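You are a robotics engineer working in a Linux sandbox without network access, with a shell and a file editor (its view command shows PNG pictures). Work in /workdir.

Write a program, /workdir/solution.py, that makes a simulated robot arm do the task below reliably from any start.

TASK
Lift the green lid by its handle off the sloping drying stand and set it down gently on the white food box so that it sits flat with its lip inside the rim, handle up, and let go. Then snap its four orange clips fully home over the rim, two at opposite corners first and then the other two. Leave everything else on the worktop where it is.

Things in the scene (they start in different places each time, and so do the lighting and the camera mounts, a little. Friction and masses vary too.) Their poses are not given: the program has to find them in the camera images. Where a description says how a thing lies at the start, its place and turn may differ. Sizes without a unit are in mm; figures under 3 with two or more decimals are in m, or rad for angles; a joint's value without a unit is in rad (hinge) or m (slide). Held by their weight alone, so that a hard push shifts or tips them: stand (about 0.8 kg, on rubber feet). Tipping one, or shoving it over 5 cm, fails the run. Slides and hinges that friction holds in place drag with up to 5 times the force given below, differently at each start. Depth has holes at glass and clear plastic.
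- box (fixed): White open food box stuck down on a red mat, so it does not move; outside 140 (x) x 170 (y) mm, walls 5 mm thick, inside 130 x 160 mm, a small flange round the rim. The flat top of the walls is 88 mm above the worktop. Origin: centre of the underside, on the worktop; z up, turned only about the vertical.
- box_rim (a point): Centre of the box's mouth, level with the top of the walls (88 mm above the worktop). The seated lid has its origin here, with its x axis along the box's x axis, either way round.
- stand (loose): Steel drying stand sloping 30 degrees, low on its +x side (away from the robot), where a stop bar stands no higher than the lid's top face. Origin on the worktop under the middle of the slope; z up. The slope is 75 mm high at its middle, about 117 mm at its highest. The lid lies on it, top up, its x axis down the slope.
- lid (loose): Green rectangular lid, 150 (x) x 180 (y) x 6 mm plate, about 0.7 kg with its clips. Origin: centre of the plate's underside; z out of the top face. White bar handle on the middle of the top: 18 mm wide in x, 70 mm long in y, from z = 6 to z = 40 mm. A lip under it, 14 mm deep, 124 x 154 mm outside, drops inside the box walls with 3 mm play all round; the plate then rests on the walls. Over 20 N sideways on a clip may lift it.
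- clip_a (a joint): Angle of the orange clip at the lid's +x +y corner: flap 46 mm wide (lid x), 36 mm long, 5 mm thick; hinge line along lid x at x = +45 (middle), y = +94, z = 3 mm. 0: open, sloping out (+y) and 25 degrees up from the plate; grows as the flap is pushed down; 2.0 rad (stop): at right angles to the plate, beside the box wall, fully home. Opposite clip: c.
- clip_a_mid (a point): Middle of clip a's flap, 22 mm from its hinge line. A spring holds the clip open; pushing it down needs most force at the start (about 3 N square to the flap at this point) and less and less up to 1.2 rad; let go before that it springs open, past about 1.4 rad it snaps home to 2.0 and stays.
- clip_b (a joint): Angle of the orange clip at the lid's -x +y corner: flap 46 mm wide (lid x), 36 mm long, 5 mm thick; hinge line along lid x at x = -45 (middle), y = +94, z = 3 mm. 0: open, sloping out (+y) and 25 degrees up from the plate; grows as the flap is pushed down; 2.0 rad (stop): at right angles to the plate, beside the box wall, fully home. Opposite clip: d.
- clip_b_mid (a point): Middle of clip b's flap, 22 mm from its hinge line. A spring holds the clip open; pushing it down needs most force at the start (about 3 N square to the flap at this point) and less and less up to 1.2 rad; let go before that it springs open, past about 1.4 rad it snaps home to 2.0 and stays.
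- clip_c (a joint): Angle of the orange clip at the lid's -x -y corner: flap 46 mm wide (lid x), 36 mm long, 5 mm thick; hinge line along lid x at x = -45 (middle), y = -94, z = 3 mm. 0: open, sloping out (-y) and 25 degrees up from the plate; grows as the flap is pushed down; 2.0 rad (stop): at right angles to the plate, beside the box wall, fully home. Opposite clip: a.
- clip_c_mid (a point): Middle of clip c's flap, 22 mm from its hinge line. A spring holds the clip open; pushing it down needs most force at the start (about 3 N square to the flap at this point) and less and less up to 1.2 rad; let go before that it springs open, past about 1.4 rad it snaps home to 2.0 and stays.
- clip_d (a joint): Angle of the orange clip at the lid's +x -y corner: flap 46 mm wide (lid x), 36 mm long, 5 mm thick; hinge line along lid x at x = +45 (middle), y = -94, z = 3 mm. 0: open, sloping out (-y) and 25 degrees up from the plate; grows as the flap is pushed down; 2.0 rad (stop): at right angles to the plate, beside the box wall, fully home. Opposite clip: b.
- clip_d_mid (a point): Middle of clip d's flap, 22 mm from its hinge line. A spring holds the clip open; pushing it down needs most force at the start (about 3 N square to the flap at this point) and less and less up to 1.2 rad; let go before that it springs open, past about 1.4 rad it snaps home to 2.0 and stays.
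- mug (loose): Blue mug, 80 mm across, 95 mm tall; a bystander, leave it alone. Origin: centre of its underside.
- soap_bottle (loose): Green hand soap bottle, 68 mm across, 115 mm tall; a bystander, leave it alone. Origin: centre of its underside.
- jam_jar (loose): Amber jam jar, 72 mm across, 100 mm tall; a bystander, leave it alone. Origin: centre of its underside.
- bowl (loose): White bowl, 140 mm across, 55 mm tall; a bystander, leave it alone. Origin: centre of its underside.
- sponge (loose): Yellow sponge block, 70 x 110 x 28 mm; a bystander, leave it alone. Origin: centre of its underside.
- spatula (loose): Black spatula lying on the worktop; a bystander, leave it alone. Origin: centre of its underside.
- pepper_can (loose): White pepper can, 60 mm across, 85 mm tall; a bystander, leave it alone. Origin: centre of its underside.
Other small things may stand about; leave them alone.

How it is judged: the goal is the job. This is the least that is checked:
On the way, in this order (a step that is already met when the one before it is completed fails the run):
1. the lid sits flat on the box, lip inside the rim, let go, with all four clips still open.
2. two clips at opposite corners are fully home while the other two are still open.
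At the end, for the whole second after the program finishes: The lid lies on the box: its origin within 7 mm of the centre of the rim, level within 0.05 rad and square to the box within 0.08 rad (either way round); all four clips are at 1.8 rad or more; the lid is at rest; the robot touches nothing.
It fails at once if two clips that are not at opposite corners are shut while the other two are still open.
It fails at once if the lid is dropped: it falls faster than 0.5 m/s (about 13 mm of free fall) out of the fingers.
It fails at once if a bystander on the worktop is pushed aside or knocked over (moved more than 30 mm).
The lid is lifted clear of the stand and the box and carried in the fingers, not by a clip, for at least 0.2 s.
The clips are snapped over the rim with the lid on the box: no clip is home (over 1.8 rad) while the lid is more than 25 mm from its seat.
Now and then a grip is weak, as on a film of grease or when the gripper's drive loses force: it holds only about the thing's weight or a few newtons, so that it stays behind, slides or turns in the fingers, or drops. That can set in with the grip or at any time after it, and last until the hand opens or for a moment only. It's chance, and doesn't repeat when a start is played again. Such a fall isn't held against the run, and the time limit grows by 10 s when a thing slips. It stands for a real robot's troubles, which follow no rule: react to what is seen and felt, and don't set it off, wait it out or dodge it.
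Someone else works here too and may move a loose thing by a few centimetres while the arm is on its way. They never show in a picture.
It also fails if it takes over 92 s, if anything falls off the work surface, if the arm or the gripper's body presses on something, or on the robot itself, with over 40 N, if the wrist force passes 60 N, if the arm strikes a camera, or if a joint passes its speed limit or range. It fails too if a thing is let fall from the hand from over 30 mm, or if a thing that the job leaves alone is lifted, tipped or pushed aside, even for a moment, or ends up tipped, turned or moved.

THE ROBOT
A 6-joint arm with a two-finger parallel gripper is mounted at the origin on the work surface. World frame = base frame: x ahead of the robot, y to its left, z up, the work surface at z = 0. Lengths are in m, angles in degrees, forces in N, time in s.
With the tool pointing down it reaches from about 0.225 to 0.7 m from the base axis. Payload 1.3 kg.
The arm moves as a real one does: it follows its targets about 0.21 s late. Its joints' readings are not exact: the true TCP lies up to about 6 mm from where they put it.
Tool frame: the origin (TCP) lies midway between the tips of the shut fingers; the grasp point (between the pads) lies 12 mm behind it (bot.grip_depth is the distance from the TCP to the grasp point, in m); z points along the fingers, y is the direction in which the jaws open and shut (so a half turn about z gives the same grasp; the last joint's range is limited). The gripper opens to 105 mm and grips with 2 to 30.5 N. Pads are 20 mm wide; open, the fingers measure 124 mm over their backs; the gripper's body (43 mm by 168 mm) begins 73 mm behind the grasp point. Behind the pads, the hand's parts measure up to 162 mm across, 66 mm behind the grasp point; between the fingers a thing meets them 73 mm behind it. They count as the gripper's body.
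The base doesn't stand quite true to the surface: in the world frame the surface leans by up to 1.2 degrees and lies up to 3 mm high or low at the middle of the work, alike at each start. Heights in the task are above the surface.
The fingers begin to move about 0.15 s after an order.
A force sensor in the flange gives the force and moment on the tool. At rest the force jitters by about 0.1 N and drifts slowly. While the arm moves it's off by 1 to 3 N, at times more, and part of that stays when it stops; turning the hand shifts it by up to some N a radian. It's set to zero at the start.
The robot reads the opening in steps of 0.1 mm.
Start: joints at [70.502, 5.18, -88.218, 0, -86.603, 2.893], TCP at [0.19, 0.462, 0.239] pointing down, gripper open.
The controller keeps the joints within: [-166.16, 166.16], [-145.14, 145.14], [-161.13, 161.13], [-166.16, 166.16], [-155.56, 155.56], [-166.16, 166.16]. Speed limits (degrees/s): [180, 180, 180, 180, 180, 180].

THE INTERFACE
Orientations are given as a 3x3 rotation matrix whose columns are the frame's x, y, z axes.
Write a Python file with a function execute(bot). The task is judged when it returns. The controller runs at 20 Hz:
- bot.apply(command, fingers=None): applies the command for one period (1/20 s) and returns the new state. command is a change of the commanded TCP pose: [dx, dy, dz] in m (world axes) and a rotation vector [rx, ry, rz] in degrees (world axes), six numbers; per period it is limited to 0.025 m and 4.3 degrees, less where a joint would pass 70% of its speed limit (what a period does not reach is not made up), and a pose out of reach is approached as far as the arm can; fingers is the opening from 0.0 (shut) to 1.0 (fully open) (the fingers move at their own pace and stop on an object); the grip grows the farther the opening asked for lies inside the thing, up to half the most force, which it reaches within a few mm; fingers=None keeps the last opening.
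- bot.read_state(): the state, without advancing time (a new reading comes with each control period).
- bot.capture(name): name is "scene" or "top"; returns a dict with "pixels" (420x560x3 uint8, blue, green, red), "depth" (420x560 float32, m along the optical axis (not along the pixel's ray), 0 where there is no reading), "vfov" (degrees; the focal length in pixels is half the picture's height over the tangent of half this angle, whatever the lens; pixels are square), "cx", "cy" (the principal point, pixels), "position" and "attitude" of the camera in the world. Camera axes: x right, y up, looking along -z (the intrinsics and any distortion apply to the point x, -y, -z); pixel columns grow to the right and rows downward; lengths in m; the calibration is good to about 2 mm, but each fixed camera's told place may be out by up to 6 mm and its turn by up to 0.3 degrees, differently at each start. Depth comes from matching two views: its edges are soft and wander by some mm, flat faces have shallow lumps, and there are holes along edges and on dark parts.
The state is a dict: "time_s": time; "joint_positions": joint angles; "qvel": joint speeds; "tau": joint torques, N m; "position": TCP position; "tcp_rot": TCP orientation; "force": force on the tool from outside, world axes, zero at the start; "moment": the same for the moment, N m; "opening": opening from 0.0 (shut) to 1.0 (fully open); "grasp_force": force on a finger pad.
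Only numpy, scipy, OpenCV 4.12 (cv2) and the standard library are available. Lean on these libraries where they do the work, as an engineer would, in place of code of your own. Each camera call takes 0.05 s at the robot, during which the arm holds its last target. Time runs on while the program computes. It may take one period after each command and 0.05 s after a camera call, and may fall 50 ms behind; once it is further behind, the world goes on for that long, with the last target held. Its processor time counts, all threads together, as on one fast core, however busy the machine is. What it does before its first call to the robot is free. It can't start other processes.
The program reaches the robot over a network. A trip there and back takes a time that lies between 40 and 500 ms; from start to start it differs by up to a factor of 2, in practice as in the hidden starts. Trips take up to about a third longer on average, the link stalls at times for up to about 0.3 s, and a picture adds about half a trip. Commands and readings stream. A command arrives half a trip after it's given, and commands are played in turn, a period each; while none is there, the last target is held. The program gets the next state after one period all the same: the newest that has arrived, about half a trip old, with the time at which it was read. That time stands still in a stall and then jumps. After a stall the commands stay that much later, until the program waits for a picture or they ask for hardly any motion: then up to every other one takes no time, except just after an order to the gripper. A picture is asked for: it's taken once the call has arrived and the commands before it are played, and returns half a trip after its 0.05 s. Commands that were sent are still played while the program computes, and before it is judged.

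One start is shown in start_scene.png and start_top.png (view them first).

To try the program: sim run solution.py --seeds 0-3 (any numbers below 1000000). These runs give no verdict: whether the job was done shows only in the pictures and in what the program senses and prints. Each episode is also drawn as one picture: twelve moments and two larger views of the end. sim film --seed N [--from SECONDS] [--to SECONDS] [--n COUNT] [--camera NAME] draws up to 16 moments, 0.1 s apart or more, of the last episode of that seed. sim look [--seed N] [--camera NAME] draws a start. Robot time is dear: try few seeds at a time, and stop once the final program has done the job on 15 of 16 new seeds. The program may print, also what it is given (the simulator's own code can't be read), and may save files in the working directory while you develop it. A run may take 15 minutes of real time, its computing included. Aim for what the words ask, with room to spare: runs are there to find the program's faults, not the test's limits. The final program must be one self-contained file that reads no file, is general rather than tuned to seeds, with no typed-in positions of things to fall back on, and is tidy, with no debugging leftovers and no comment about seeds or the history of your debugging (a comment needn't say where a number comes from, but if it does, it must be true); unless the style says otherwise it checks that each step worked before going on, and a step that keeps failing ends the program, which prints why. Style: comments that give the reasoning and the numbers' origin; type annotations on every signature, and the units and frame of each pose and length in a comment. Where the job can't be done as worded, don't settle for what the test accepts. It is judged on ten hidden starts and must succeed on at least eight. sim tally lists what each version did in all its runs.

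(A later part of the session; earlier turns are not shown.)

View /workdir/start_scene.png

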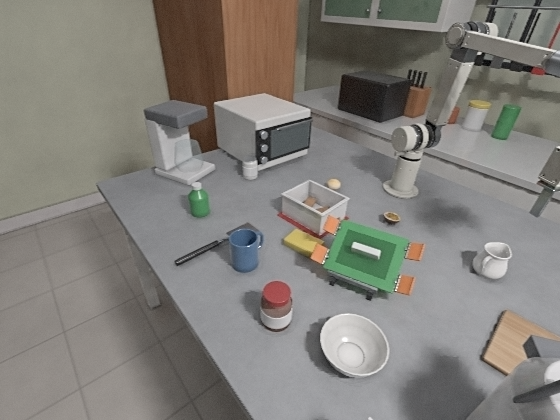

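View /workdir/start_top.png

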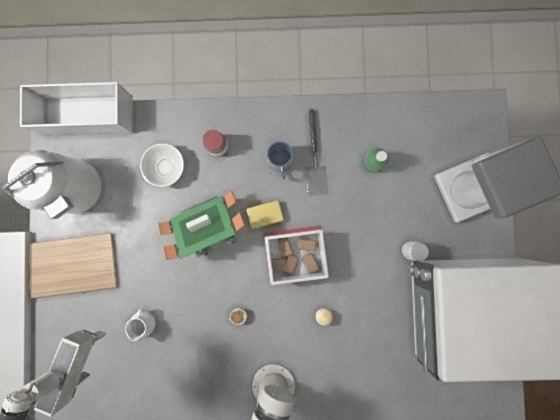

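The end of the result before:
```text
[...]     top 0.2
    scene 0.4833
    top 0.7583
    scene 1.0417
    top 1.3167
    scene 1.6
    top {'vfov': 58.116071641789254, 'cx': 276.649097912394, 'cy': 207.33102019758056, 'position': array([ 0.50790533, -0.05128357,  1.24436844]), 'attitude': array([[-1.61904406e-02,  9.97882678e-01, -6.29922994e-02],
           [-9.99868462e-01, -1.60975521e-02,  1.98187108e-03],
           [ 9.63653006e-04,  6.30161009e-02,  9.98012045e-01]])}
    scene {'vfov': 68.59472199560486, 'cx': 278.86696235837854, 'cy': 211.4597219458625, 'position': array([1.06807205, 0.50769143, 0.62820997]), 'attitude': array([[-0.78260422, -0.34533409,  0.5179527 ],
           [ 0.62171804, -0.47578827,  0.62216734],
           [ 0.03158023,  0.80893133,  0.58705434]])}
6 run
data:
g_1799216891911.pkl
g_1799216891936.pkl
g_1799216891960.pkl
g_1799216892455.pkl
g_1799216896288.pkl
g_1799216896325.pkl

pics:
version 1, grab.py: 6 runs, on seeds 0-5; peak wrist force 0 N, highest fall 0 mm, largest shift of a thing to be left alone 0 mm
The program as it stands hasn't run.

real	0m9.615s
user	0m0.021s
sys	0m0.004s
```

```bash
cd /workdir; cat > vis.py <<'E'
import numpy as np, pickle, glob, cv2
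fs=sorted(glob.glob('data/g_*.pkl'))
T=[];S=[]
for f in fs:
    d=pickle.load(open(f,'rb'))
    print(f,d['caps'][0][1]['position'])
    T.append(d['caps'][0][1]['pixels']);S.append(d['caps'][1][1]['pixels'])
def grid(L,n): return np.vstack([np.hstack(L[i:i+n]) for i in range(0,len(L),n)])
cv2.imwrite('a.png',grid([cv2.resize(t[100:380,100:440],None,fx=2,fy=2,interpolation=cv2.INTER_CUBIC) for t in T],3))
cv2.imwrite('b.png',grid([cv2.resize(t[120:380,180:520],None,fx=2,fy=2,interpolation=cv2.INTER_CUBIC) for t in S],3))
E
python vis.py
```

View /workdir/a.png

View /workdir/b.png

```text
data/g_1799216891911.pkl [ 0.51543861 -0.07349403  1.23186358]
data/g_1799216891936.pkl [ 0.52243493 -0.06322037  1.25930669]
data/g_1799216891960.pkl [ 0.50940401 -0.04640945  1.25869697]
data/g_1799216892455.pkl [ 0.49796602 -0.06327409  1.25312385]
data/g_1799216896288.pkl [ 0.50790533 -0.05128357  1.24436844]
data/g_1799216896325.pkl [ 0.49902727 -0.07643163  1.25629224]
```

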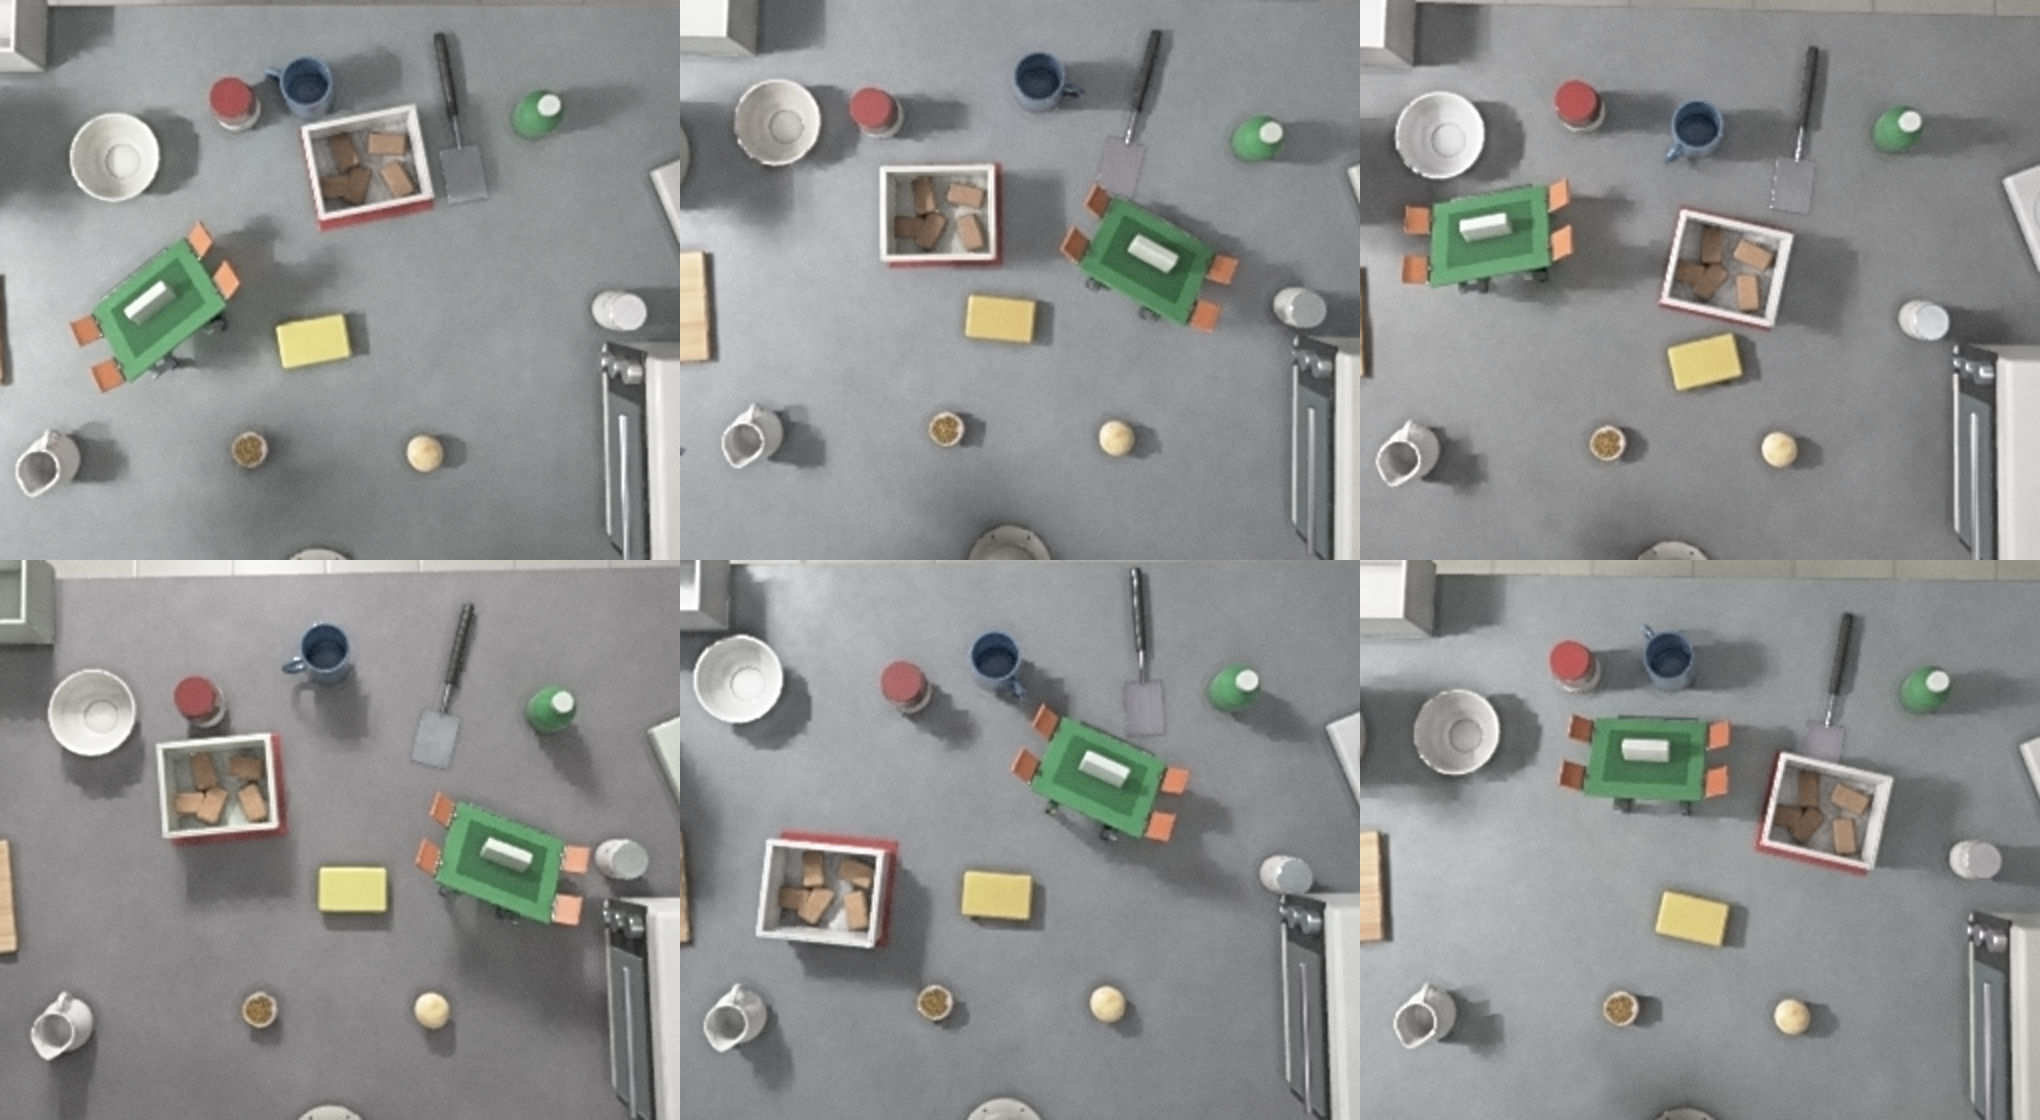

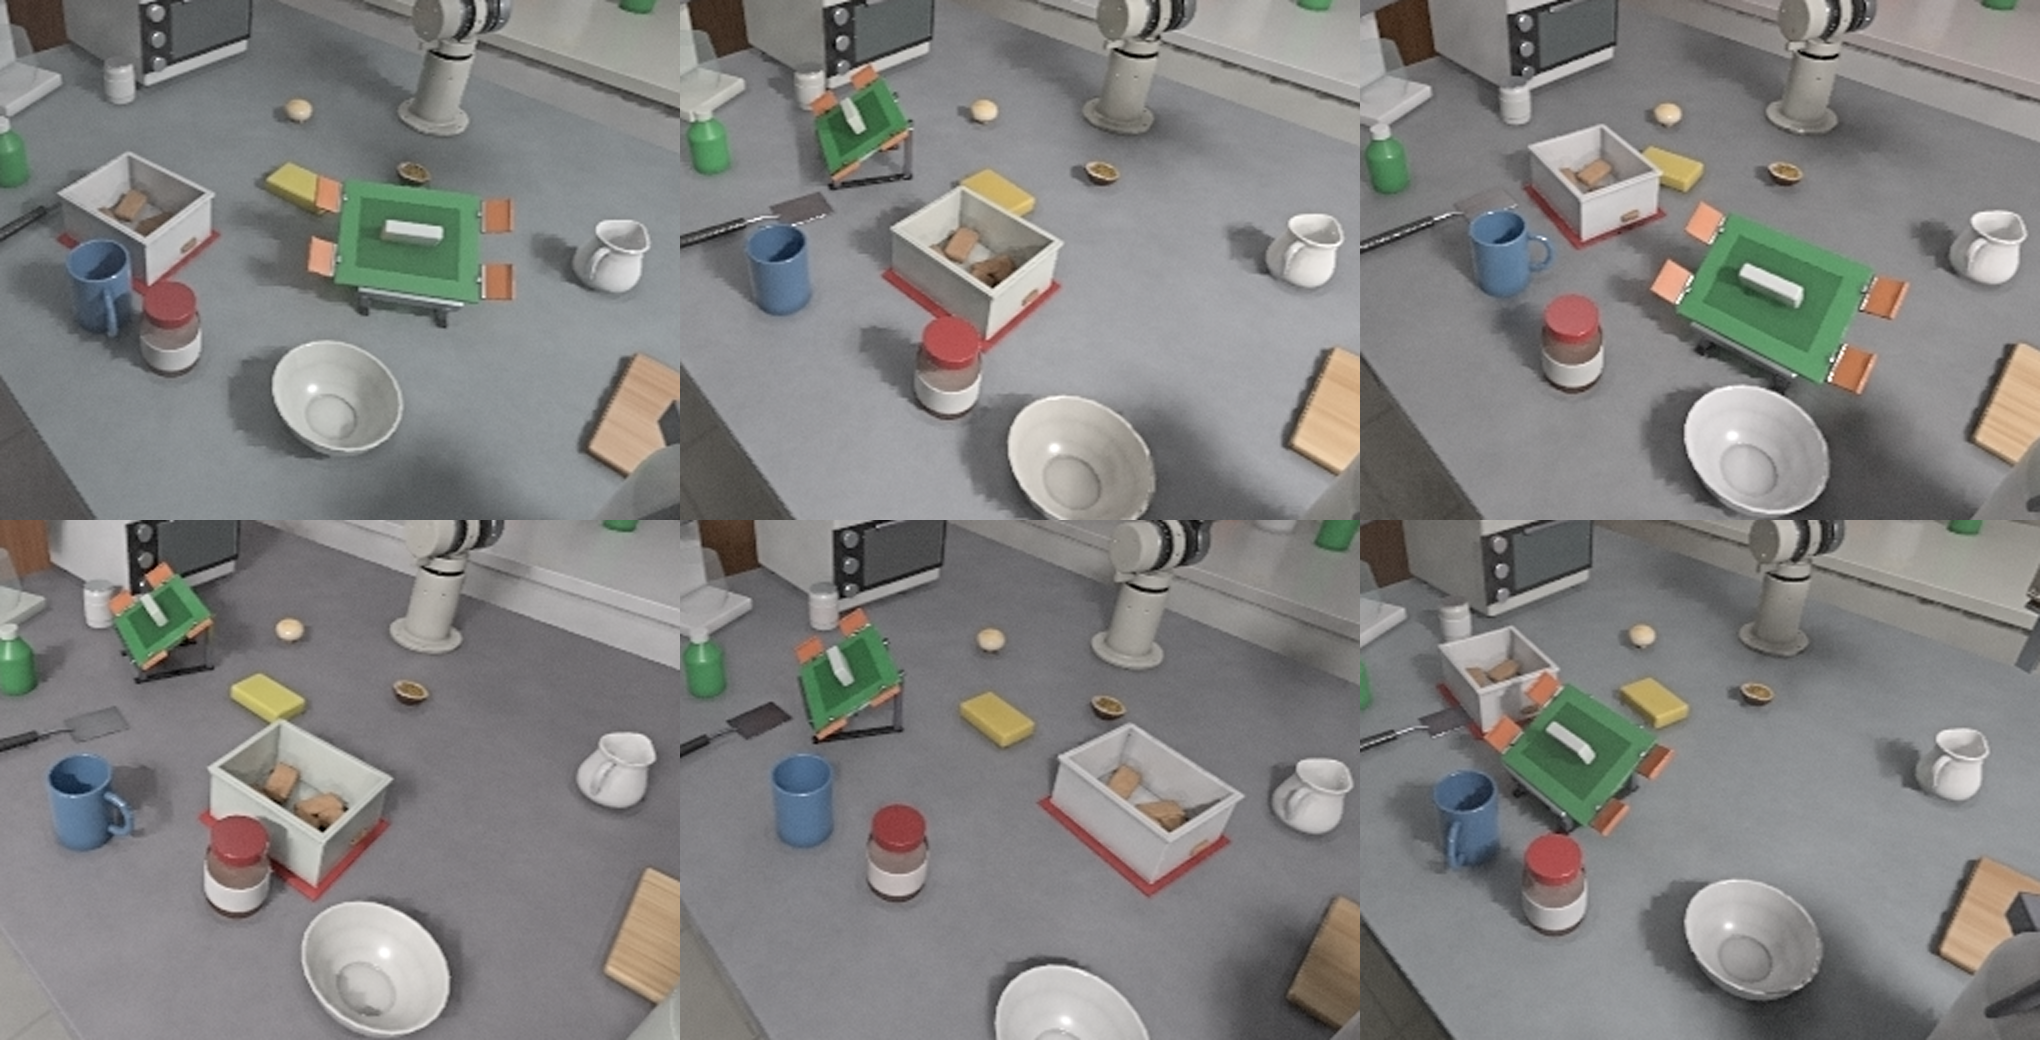

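```bash
cd /workdir; cat > common.py <<'E'
import numpy as np, pickle, glob, cv2
def cloud(c):
    h,w=c['depth'].shape; f=h/2/np.tan(np.radians(c['vfov']/2))
    v,u=np.mgrid[:h,:w]; d=c['depth']
    P=np.stack([(u-c['cx'])/f*d,-(v-c['cy'])/f*d,-d],-1)
    return P@c['attitude'].T+c['position']
def grid(L,n):
    L=list(L)
    while len(L)%n: L.append(np.zeros_like(L[0]))
    return np.vstack([np.hstack(L[i:i+n]) for i in range(0,len(L),n)])
E
cat > vis2.py <<'E'
from common import *
fs=sorted(glob.glob('data/g_*.pkl'))
L=[]
for f in fs[:3]:
    d=pickle.load(open(f,'rb'))
    for n,c in d['caps'][:2]:
        P=cloud(c); ok=c['depth']>0
        m=ok&(abs(P[...,2])<.02)&(P[...,0]>.15)&(P[...,0]<.75)&(abs(P[...,1])<.45)
        for it in range(4):
            A=np.c_[P[m][:,:2]-[.45,0],np.ones(m.sum())]; co=np.linalg.lstsq(A,P[m][:,2],rcond=None)[0]
            r=P[...,2]-((P[...,0]-.45)*co[0]+P[...,1]*co[1]+co[2]); m&=abs(r)<.008
        print(n,np.degrees(co[:2]),co[2],r[m].std())
        a=cv2.applyColorMap(np.clip((r+.01)/.16*255,0,255).astype('u1'),cv2.COLORMAP_TURBO);a[~ok]=0
        b=cv2.applyColorMap(np.clip((r+.008)/.016*255,0,255).astype('u1'),cv2.COLORMAP_TURBO);b[~ok]=0
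        if f==fs[0]: L+=[cv2.resize(x,None,fx=1.7,fy=1.7,interpolation=0) for x in(a,b)]
    c0,c1=d['caps'][0][1],d['caps'][2][1]; ok=(c0['depth']>0)&(c1['depth']>0)
    print('frame diff',np.median(abs(c0['depth']-c1['depth'])[ok]),np.std(c0['pixels']*1.-c1['pixels']))
cv2.imwrite('a.png',grid(L,2))
d=pickle.load(open(fs[0],'rb'))
cv2.imwrite('b.png',np.hstack([cv2.resize(d['caps'][0][1]['pixels'][200:300,125:230],None,fx=8,fy=8,interpolation=0),cv2.resize(d['caps'][0][1]['pixels'][130:230,230:335],None,fx=8,fy=8,interpolation=0)]))
E
python vis2.py
```

View /workdir/a.png

View /workdir/b.png

```text
top [-0.05582217  1.05169149] -0.00024894573953230105 0.002767969976699591
scene [-0.25598322  1.18205174] 0.0032902792303167697 0.001969470878940571
frame diff 0.0028934479 2.5378791788406434
top [-0.07104317  0.75691844] 0.001810465019559782 0.0028452827693636103
scene [0.10495632 0.88072047] -0.002998093606181009 0.002023312606440016
frame diff 0.0029485226 2.5596998515571716
top [0.10240175 1.00931364] 0.005211583809332835 0.0028263411398379537
scene [0.07075092 1.29145219] -0.006852824421058999 0.002114806143292227
frame diff 0.0029926896 2.5827956021496723
```

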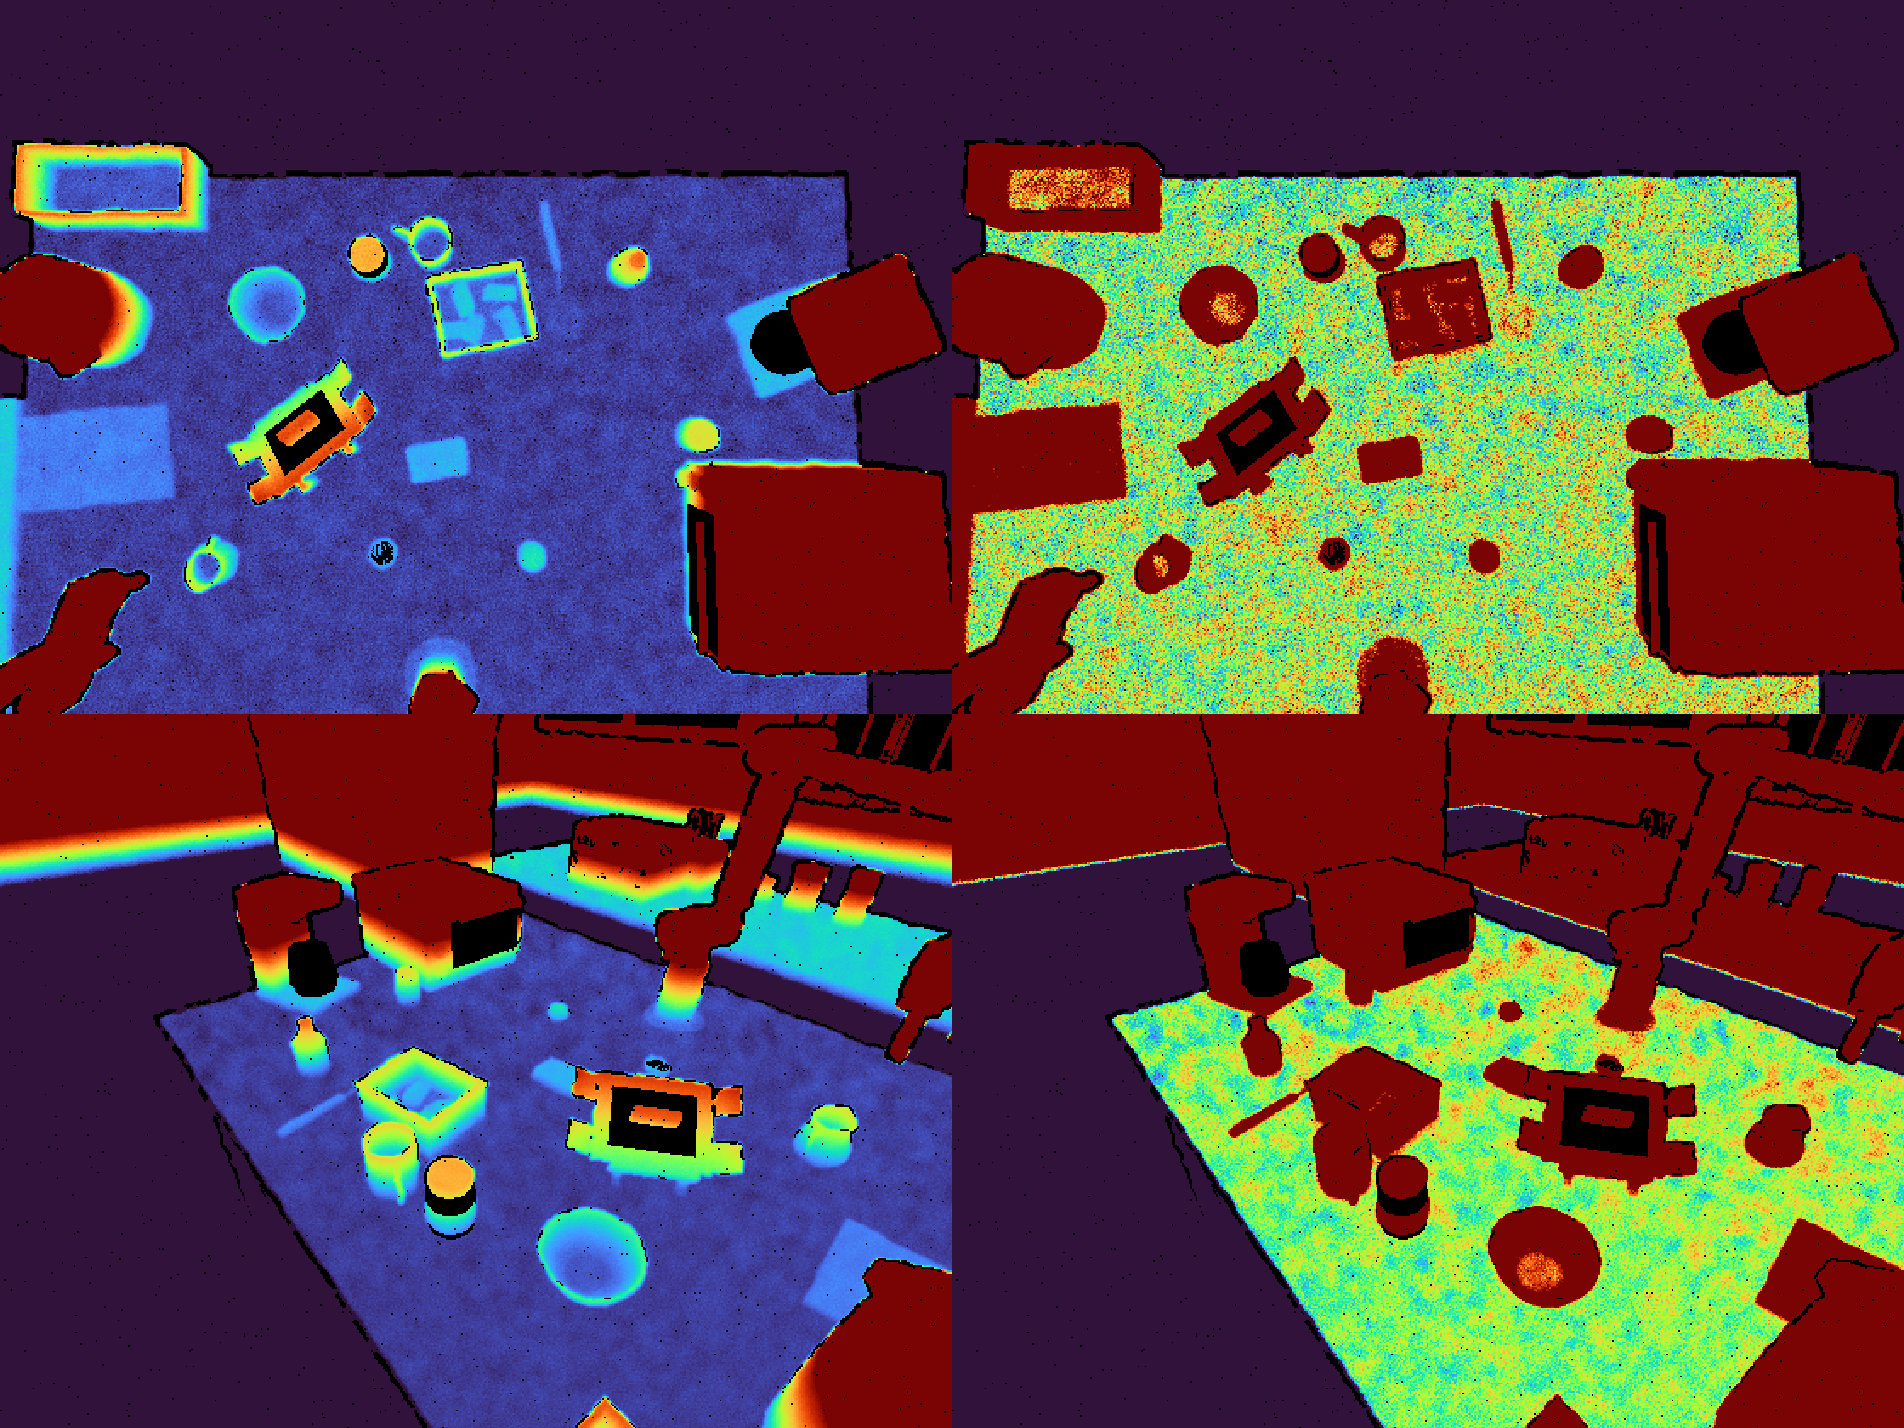

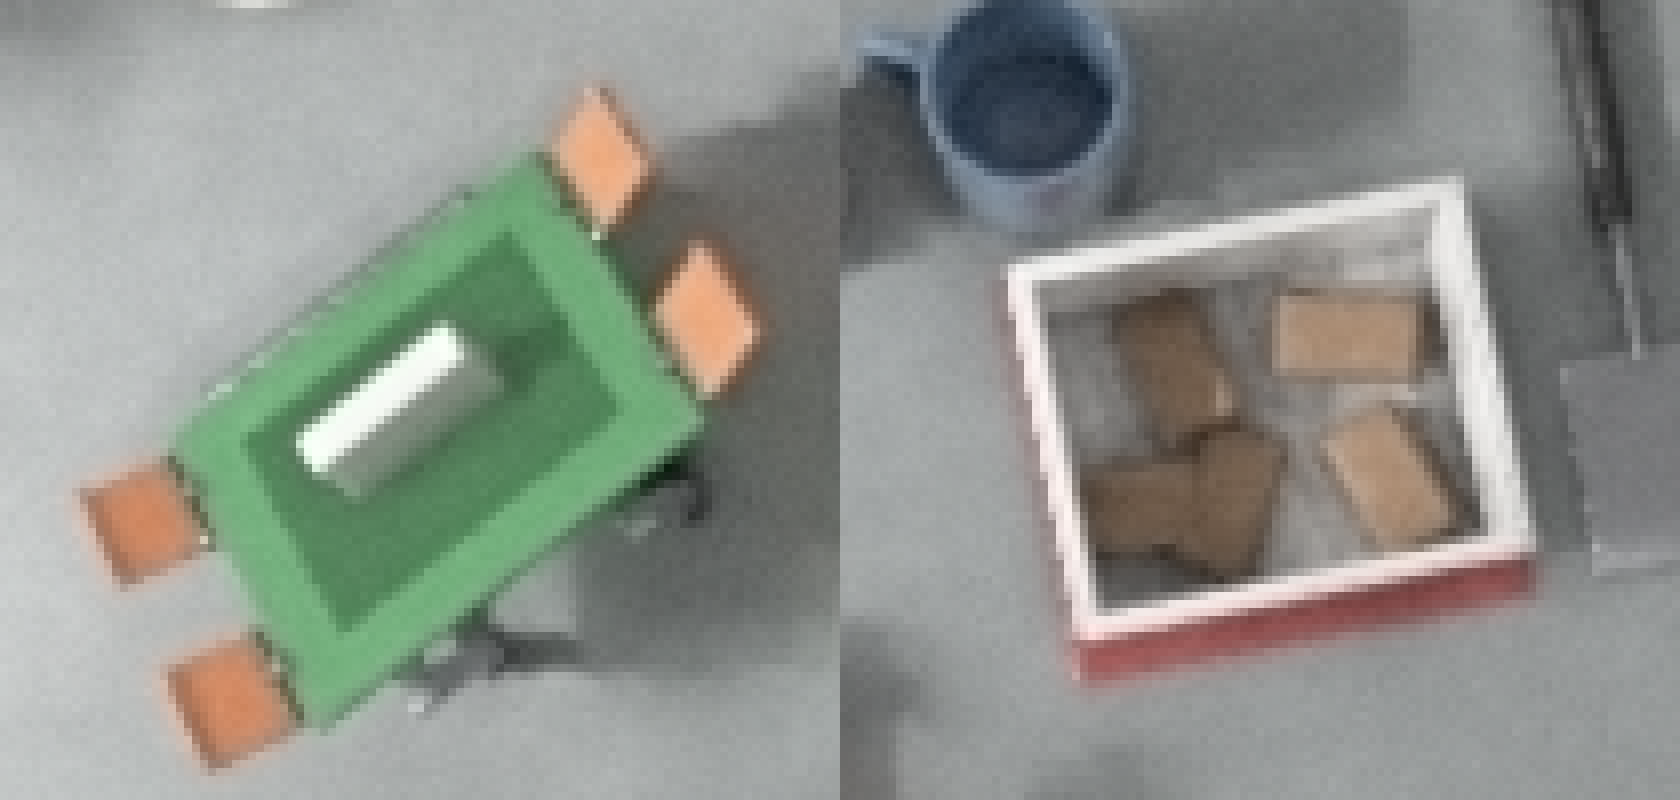

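```bash
cd /workdir; cat > perc.py <<'E'
import numpy as np, cv2
from scipy.spatial.transform import Rotation as Rot
from scipy.optimize import least_squares
from scipy import ndimage
def pose(R,p):
    T=np.eye(4);T[:3,:3]=R;T[:3,3]=p;return T
def tf(T,P): return P@T[:3,:3].T+T[:3,3]
def rz(a): return Rot.from_euler('z',a).as_matrix()
class View:
    def __init__(s,c,corr=np.eye(4)):
        s.bgr=c['pixels'];s.depth=c['depth'];h,w=s.depth.shape
        s.f=h/2/np.tan(np.radians(c['vfov']/2));s.c=np.array([c['cx'],c['cy']])
        s.T=corr@pose(c['attitude']@np.diag([1,-1,-1]),c['position'])
        v,u=np.mgrid[:h,:w]
        s.P=tf(s.T,np.stack([(u-s.c[0])/s.f,(v-s.c[1])/s.f,np.ones((h,w))],-1)*s.depth[...,None])
        s.ok=s.depth>0
        s.hsv=cv2.cvtColor(s.bgr,cv2.COLOR_BGR2HSV)
    def proj(s,P):
        Q=(P-s.T[:3,3])@s.T[:3,:3]; return Q[...,:2]/Q[...,2:]*s.f+s.c
def table(v):
    P=v.P[v.ok]; r=np.hypot(P[:,0],P[:,1]); P=P[(P[:,0]>.15)&(r<.75)&(abs(P[:,2])<.03)]
    A=np.c_[P[:,:2],np.ones(len(P))];m=np.ones(len(P),bool)
    for t in(.015,.008,.006,.006):
        co=np.linalg.lstsq(A[m],P[m,2],rcond=None)[0];m=abs(A@co-P[:,2])<t
    n=np.array([-co[0],-co[1],1]);n/=np.linalg.norm(n)
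    return pose(Rot.align_vectors([n],[[0,0,1]])[0].as_matrix(),[0,0,co[2]])
def rect(v,T,z,half=.13,res=.0005):
    g=np.arange(-half,half,res)+res/2;X,Y=np.meshgrid(g,g)
    uv=v.proj(tf(T,np.stack([X,Y,X*0+z],-1))).astype('f4')
    return cv2.remap(v.bgr,uv[...,0],uv[...,1],cv2.INTER_CUBIC)
def coarse_box(v,W):
    P=tf(np.linalg.inv(W),v.P[v.ok]);P=P[(P[:,2]>.06)&(P[:,2]<.1)]
    res=.004;img=np.zeros((200,350),'f4');ij=np.round((P[:,:2]-[0,-.7])/res).astype(int)
    ij=ij[((ij>=0)&(ij<img.shape)).all(1)];img[ij[:,0],ij[:,1]]=1
    g=np.arange(-35,36)*res;X,Y=np.meshgrid(g,g,indexing='ij');best=(-1,)
    for a in np.radians(np.arange(-90,90,3)):
        x=X*np.cos(a)+Y*np.sin(a);y=-X*np.sin(a)+Y*np.cos(a)
        d=np.maximum(abs(x)-.069,abs(y)-.084);ring=np.exp(-(d/.004)**2);ins=d<-.012
        k=(ring/ring.sum()-ins/ins.sum()).astype('f4');s=cv2.filter2D(img,-1,k,borderType=0)
        i=np.unravel_index(s.argmax(),s.shape)
        if s[i]>best[0]:best=(s[i],a,i)
    return W@pose(rz(best[1]),[best[2][0]*res,best[2][1]*res-.7,.088]),best[0]
E
cat > v3.py <<'E'
from common import *; from perc import *
L=[];M=[]
for f in sorted(glob.glob('data/g_*.pkl')):
    d=pickle.load(open(f,'rb'))
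    for n,c in d['caps'][:2]:
        v=View(c);W=table(v);B,s=coarse_box(v,W);print(n,s,B[:3,3],np.degrees(np.arctan2(B[1,0],B[0,0])))
        L.append(rect(v,B,0,.11))
        h=v.hsv;g=(h[...,0]>50)&(h[...,0]<85)&(h[...,1]>70)&(v.P[...,2]<.3)
        k,lab,st,_=cv2.connectedComponentsWithStats(g.astype('u1'));m=(lab==1+st[1:,4].argmax())
        P=v.P[(cv2.erode(m.astype('u1'),np.ones((3,3)))>0)&v.ok]
        for _ in range(3):
            c0=P.mean(0);n_=np.linalg.svd(P-c0,full_matrices=False)[2][2];n_*=np.sign(n_[2]);P=P[abs((P-c0)@n_)<.008]
        R=Rot.align_vectors([n_],[[0,0,1]])[0].as_matrix()
        (cx,cy),(w,hh),a=cv2.minAreaRect(((v.P[m&v.ok]-c0)@R)[:,:2].astype('f4'))
        if w>hh:a-=90
        T=pose(R@rz(np.radians(a)),c0+R@[cx,cy,0]);print('   lid',T[:3,3],np.degrees(np.arccos(n_[2])),a,w,hh)
        M.append(rect(v,T,0,.135,.0006))
cv2.imwrite('a.png',grid(L,4));cv2.imwrite('b.png',grid(M,4))
E
python v3.py
```

View /workdir/a.png

View /workdir/b.png

```text
top 0.8098696 [ 0.67612326 -0.07759358  0.08593891] 11.998730836255461
   lid [0.46254317 0.24112942 0.09343983] 29.467000861032613 37.8197135925293 0.15455886721611023 0.17288747429847717
scene 0.75135773 [ 0.6684456  -0.07778624  0.08842093] 12.000465402158747
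   lid [0.44623818 0.23525499 0.10186658] 29.52301243569305 37.371517181396484 0.15265913307666779 0.17593960464000702
top 0.8065786 [0.57215635 0.11884573 0.09111231] 3.000408518142975
   lid [ 0.5123075  -0.21182235  0.08967055] 30.17086098099327 -25.848175048828125 0.1748265027999878 0.15403532981872559
scene 0.8068002 [0.57596576 0.12269327 0.08676446] 2.9995167321880194
   lid [-0.8472929   0.04911427  0.1179741 ] 88.85641186747037 -65.96481132507324 0.16604922711849213 0.07721047848463058
top 0.8023284 [ 0.51187191 -0.07752121  0.09191721] -11.99892285254701
   lid [0.56101311 0.28725875 0.10209568] 29.890038402176028 10.19515323638916 0.14496192336082458 0.17178930342197418
scene 0.68976784 [ 0.50798325 -0.07391093  0.07932951] -11.997315823050915
   lid [0.55223768 0.28543611 0.09307006] 29.71987048207406 11.039173126220703 0.15899281203746796 0.18222764134407043
top 0.740903 [0.57624915 0.17006438 0.09225564] 3.0010367890307363
   lid [ 0.45577592 -0.26793145  0.08568423] 30.326121362893442 -19.10376739501953 0.1736123114824295 0.15799185633659363
scene 0.80797935 [0.58400615 0.16227508 0.08321797] 2.9994822272707182
   lid [-0.84976558  0.0597966   0.08716629] 89.56835803267451 -46.55796813964844 0.22767914831638336 0.11415495723485947
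top 0.7688427 [0.40821171 0.27443946 0.09003502] -5.99797412195586
   lid [ 0.58063978 -0.15576867  0.08531563] 30.681437316011777 -26.123294830322266 0.1734616458415985 0.1527598649263382
scene 0.7704778 [0.41230169 0.2706758  0.09194297] -5.997976143155161
   lid [ 0.57744354 -0.17720343  0.08913571] 30.875020202668587 -25.3055419921875 0.2202465981245041 0.15040847659111023
top 0.7885001 [ 0.54026503 -0.21342262  0.07810847] -11.997085834377875
   lid [0.62214108 0.06751244 0.08720186] 29.885571607894892 -1.9894256591796875 0.17094121873378754 0.14684508740901947
scene 0.63930845 [ 0.54826949 -0.21348436  0.08636258] -11.996853994310998
   lid [0.62335338 0.06947393 0.09635985] 30.444747881105044 -1.420745849609375 0.1682886928319931 0.14585250616073608
```

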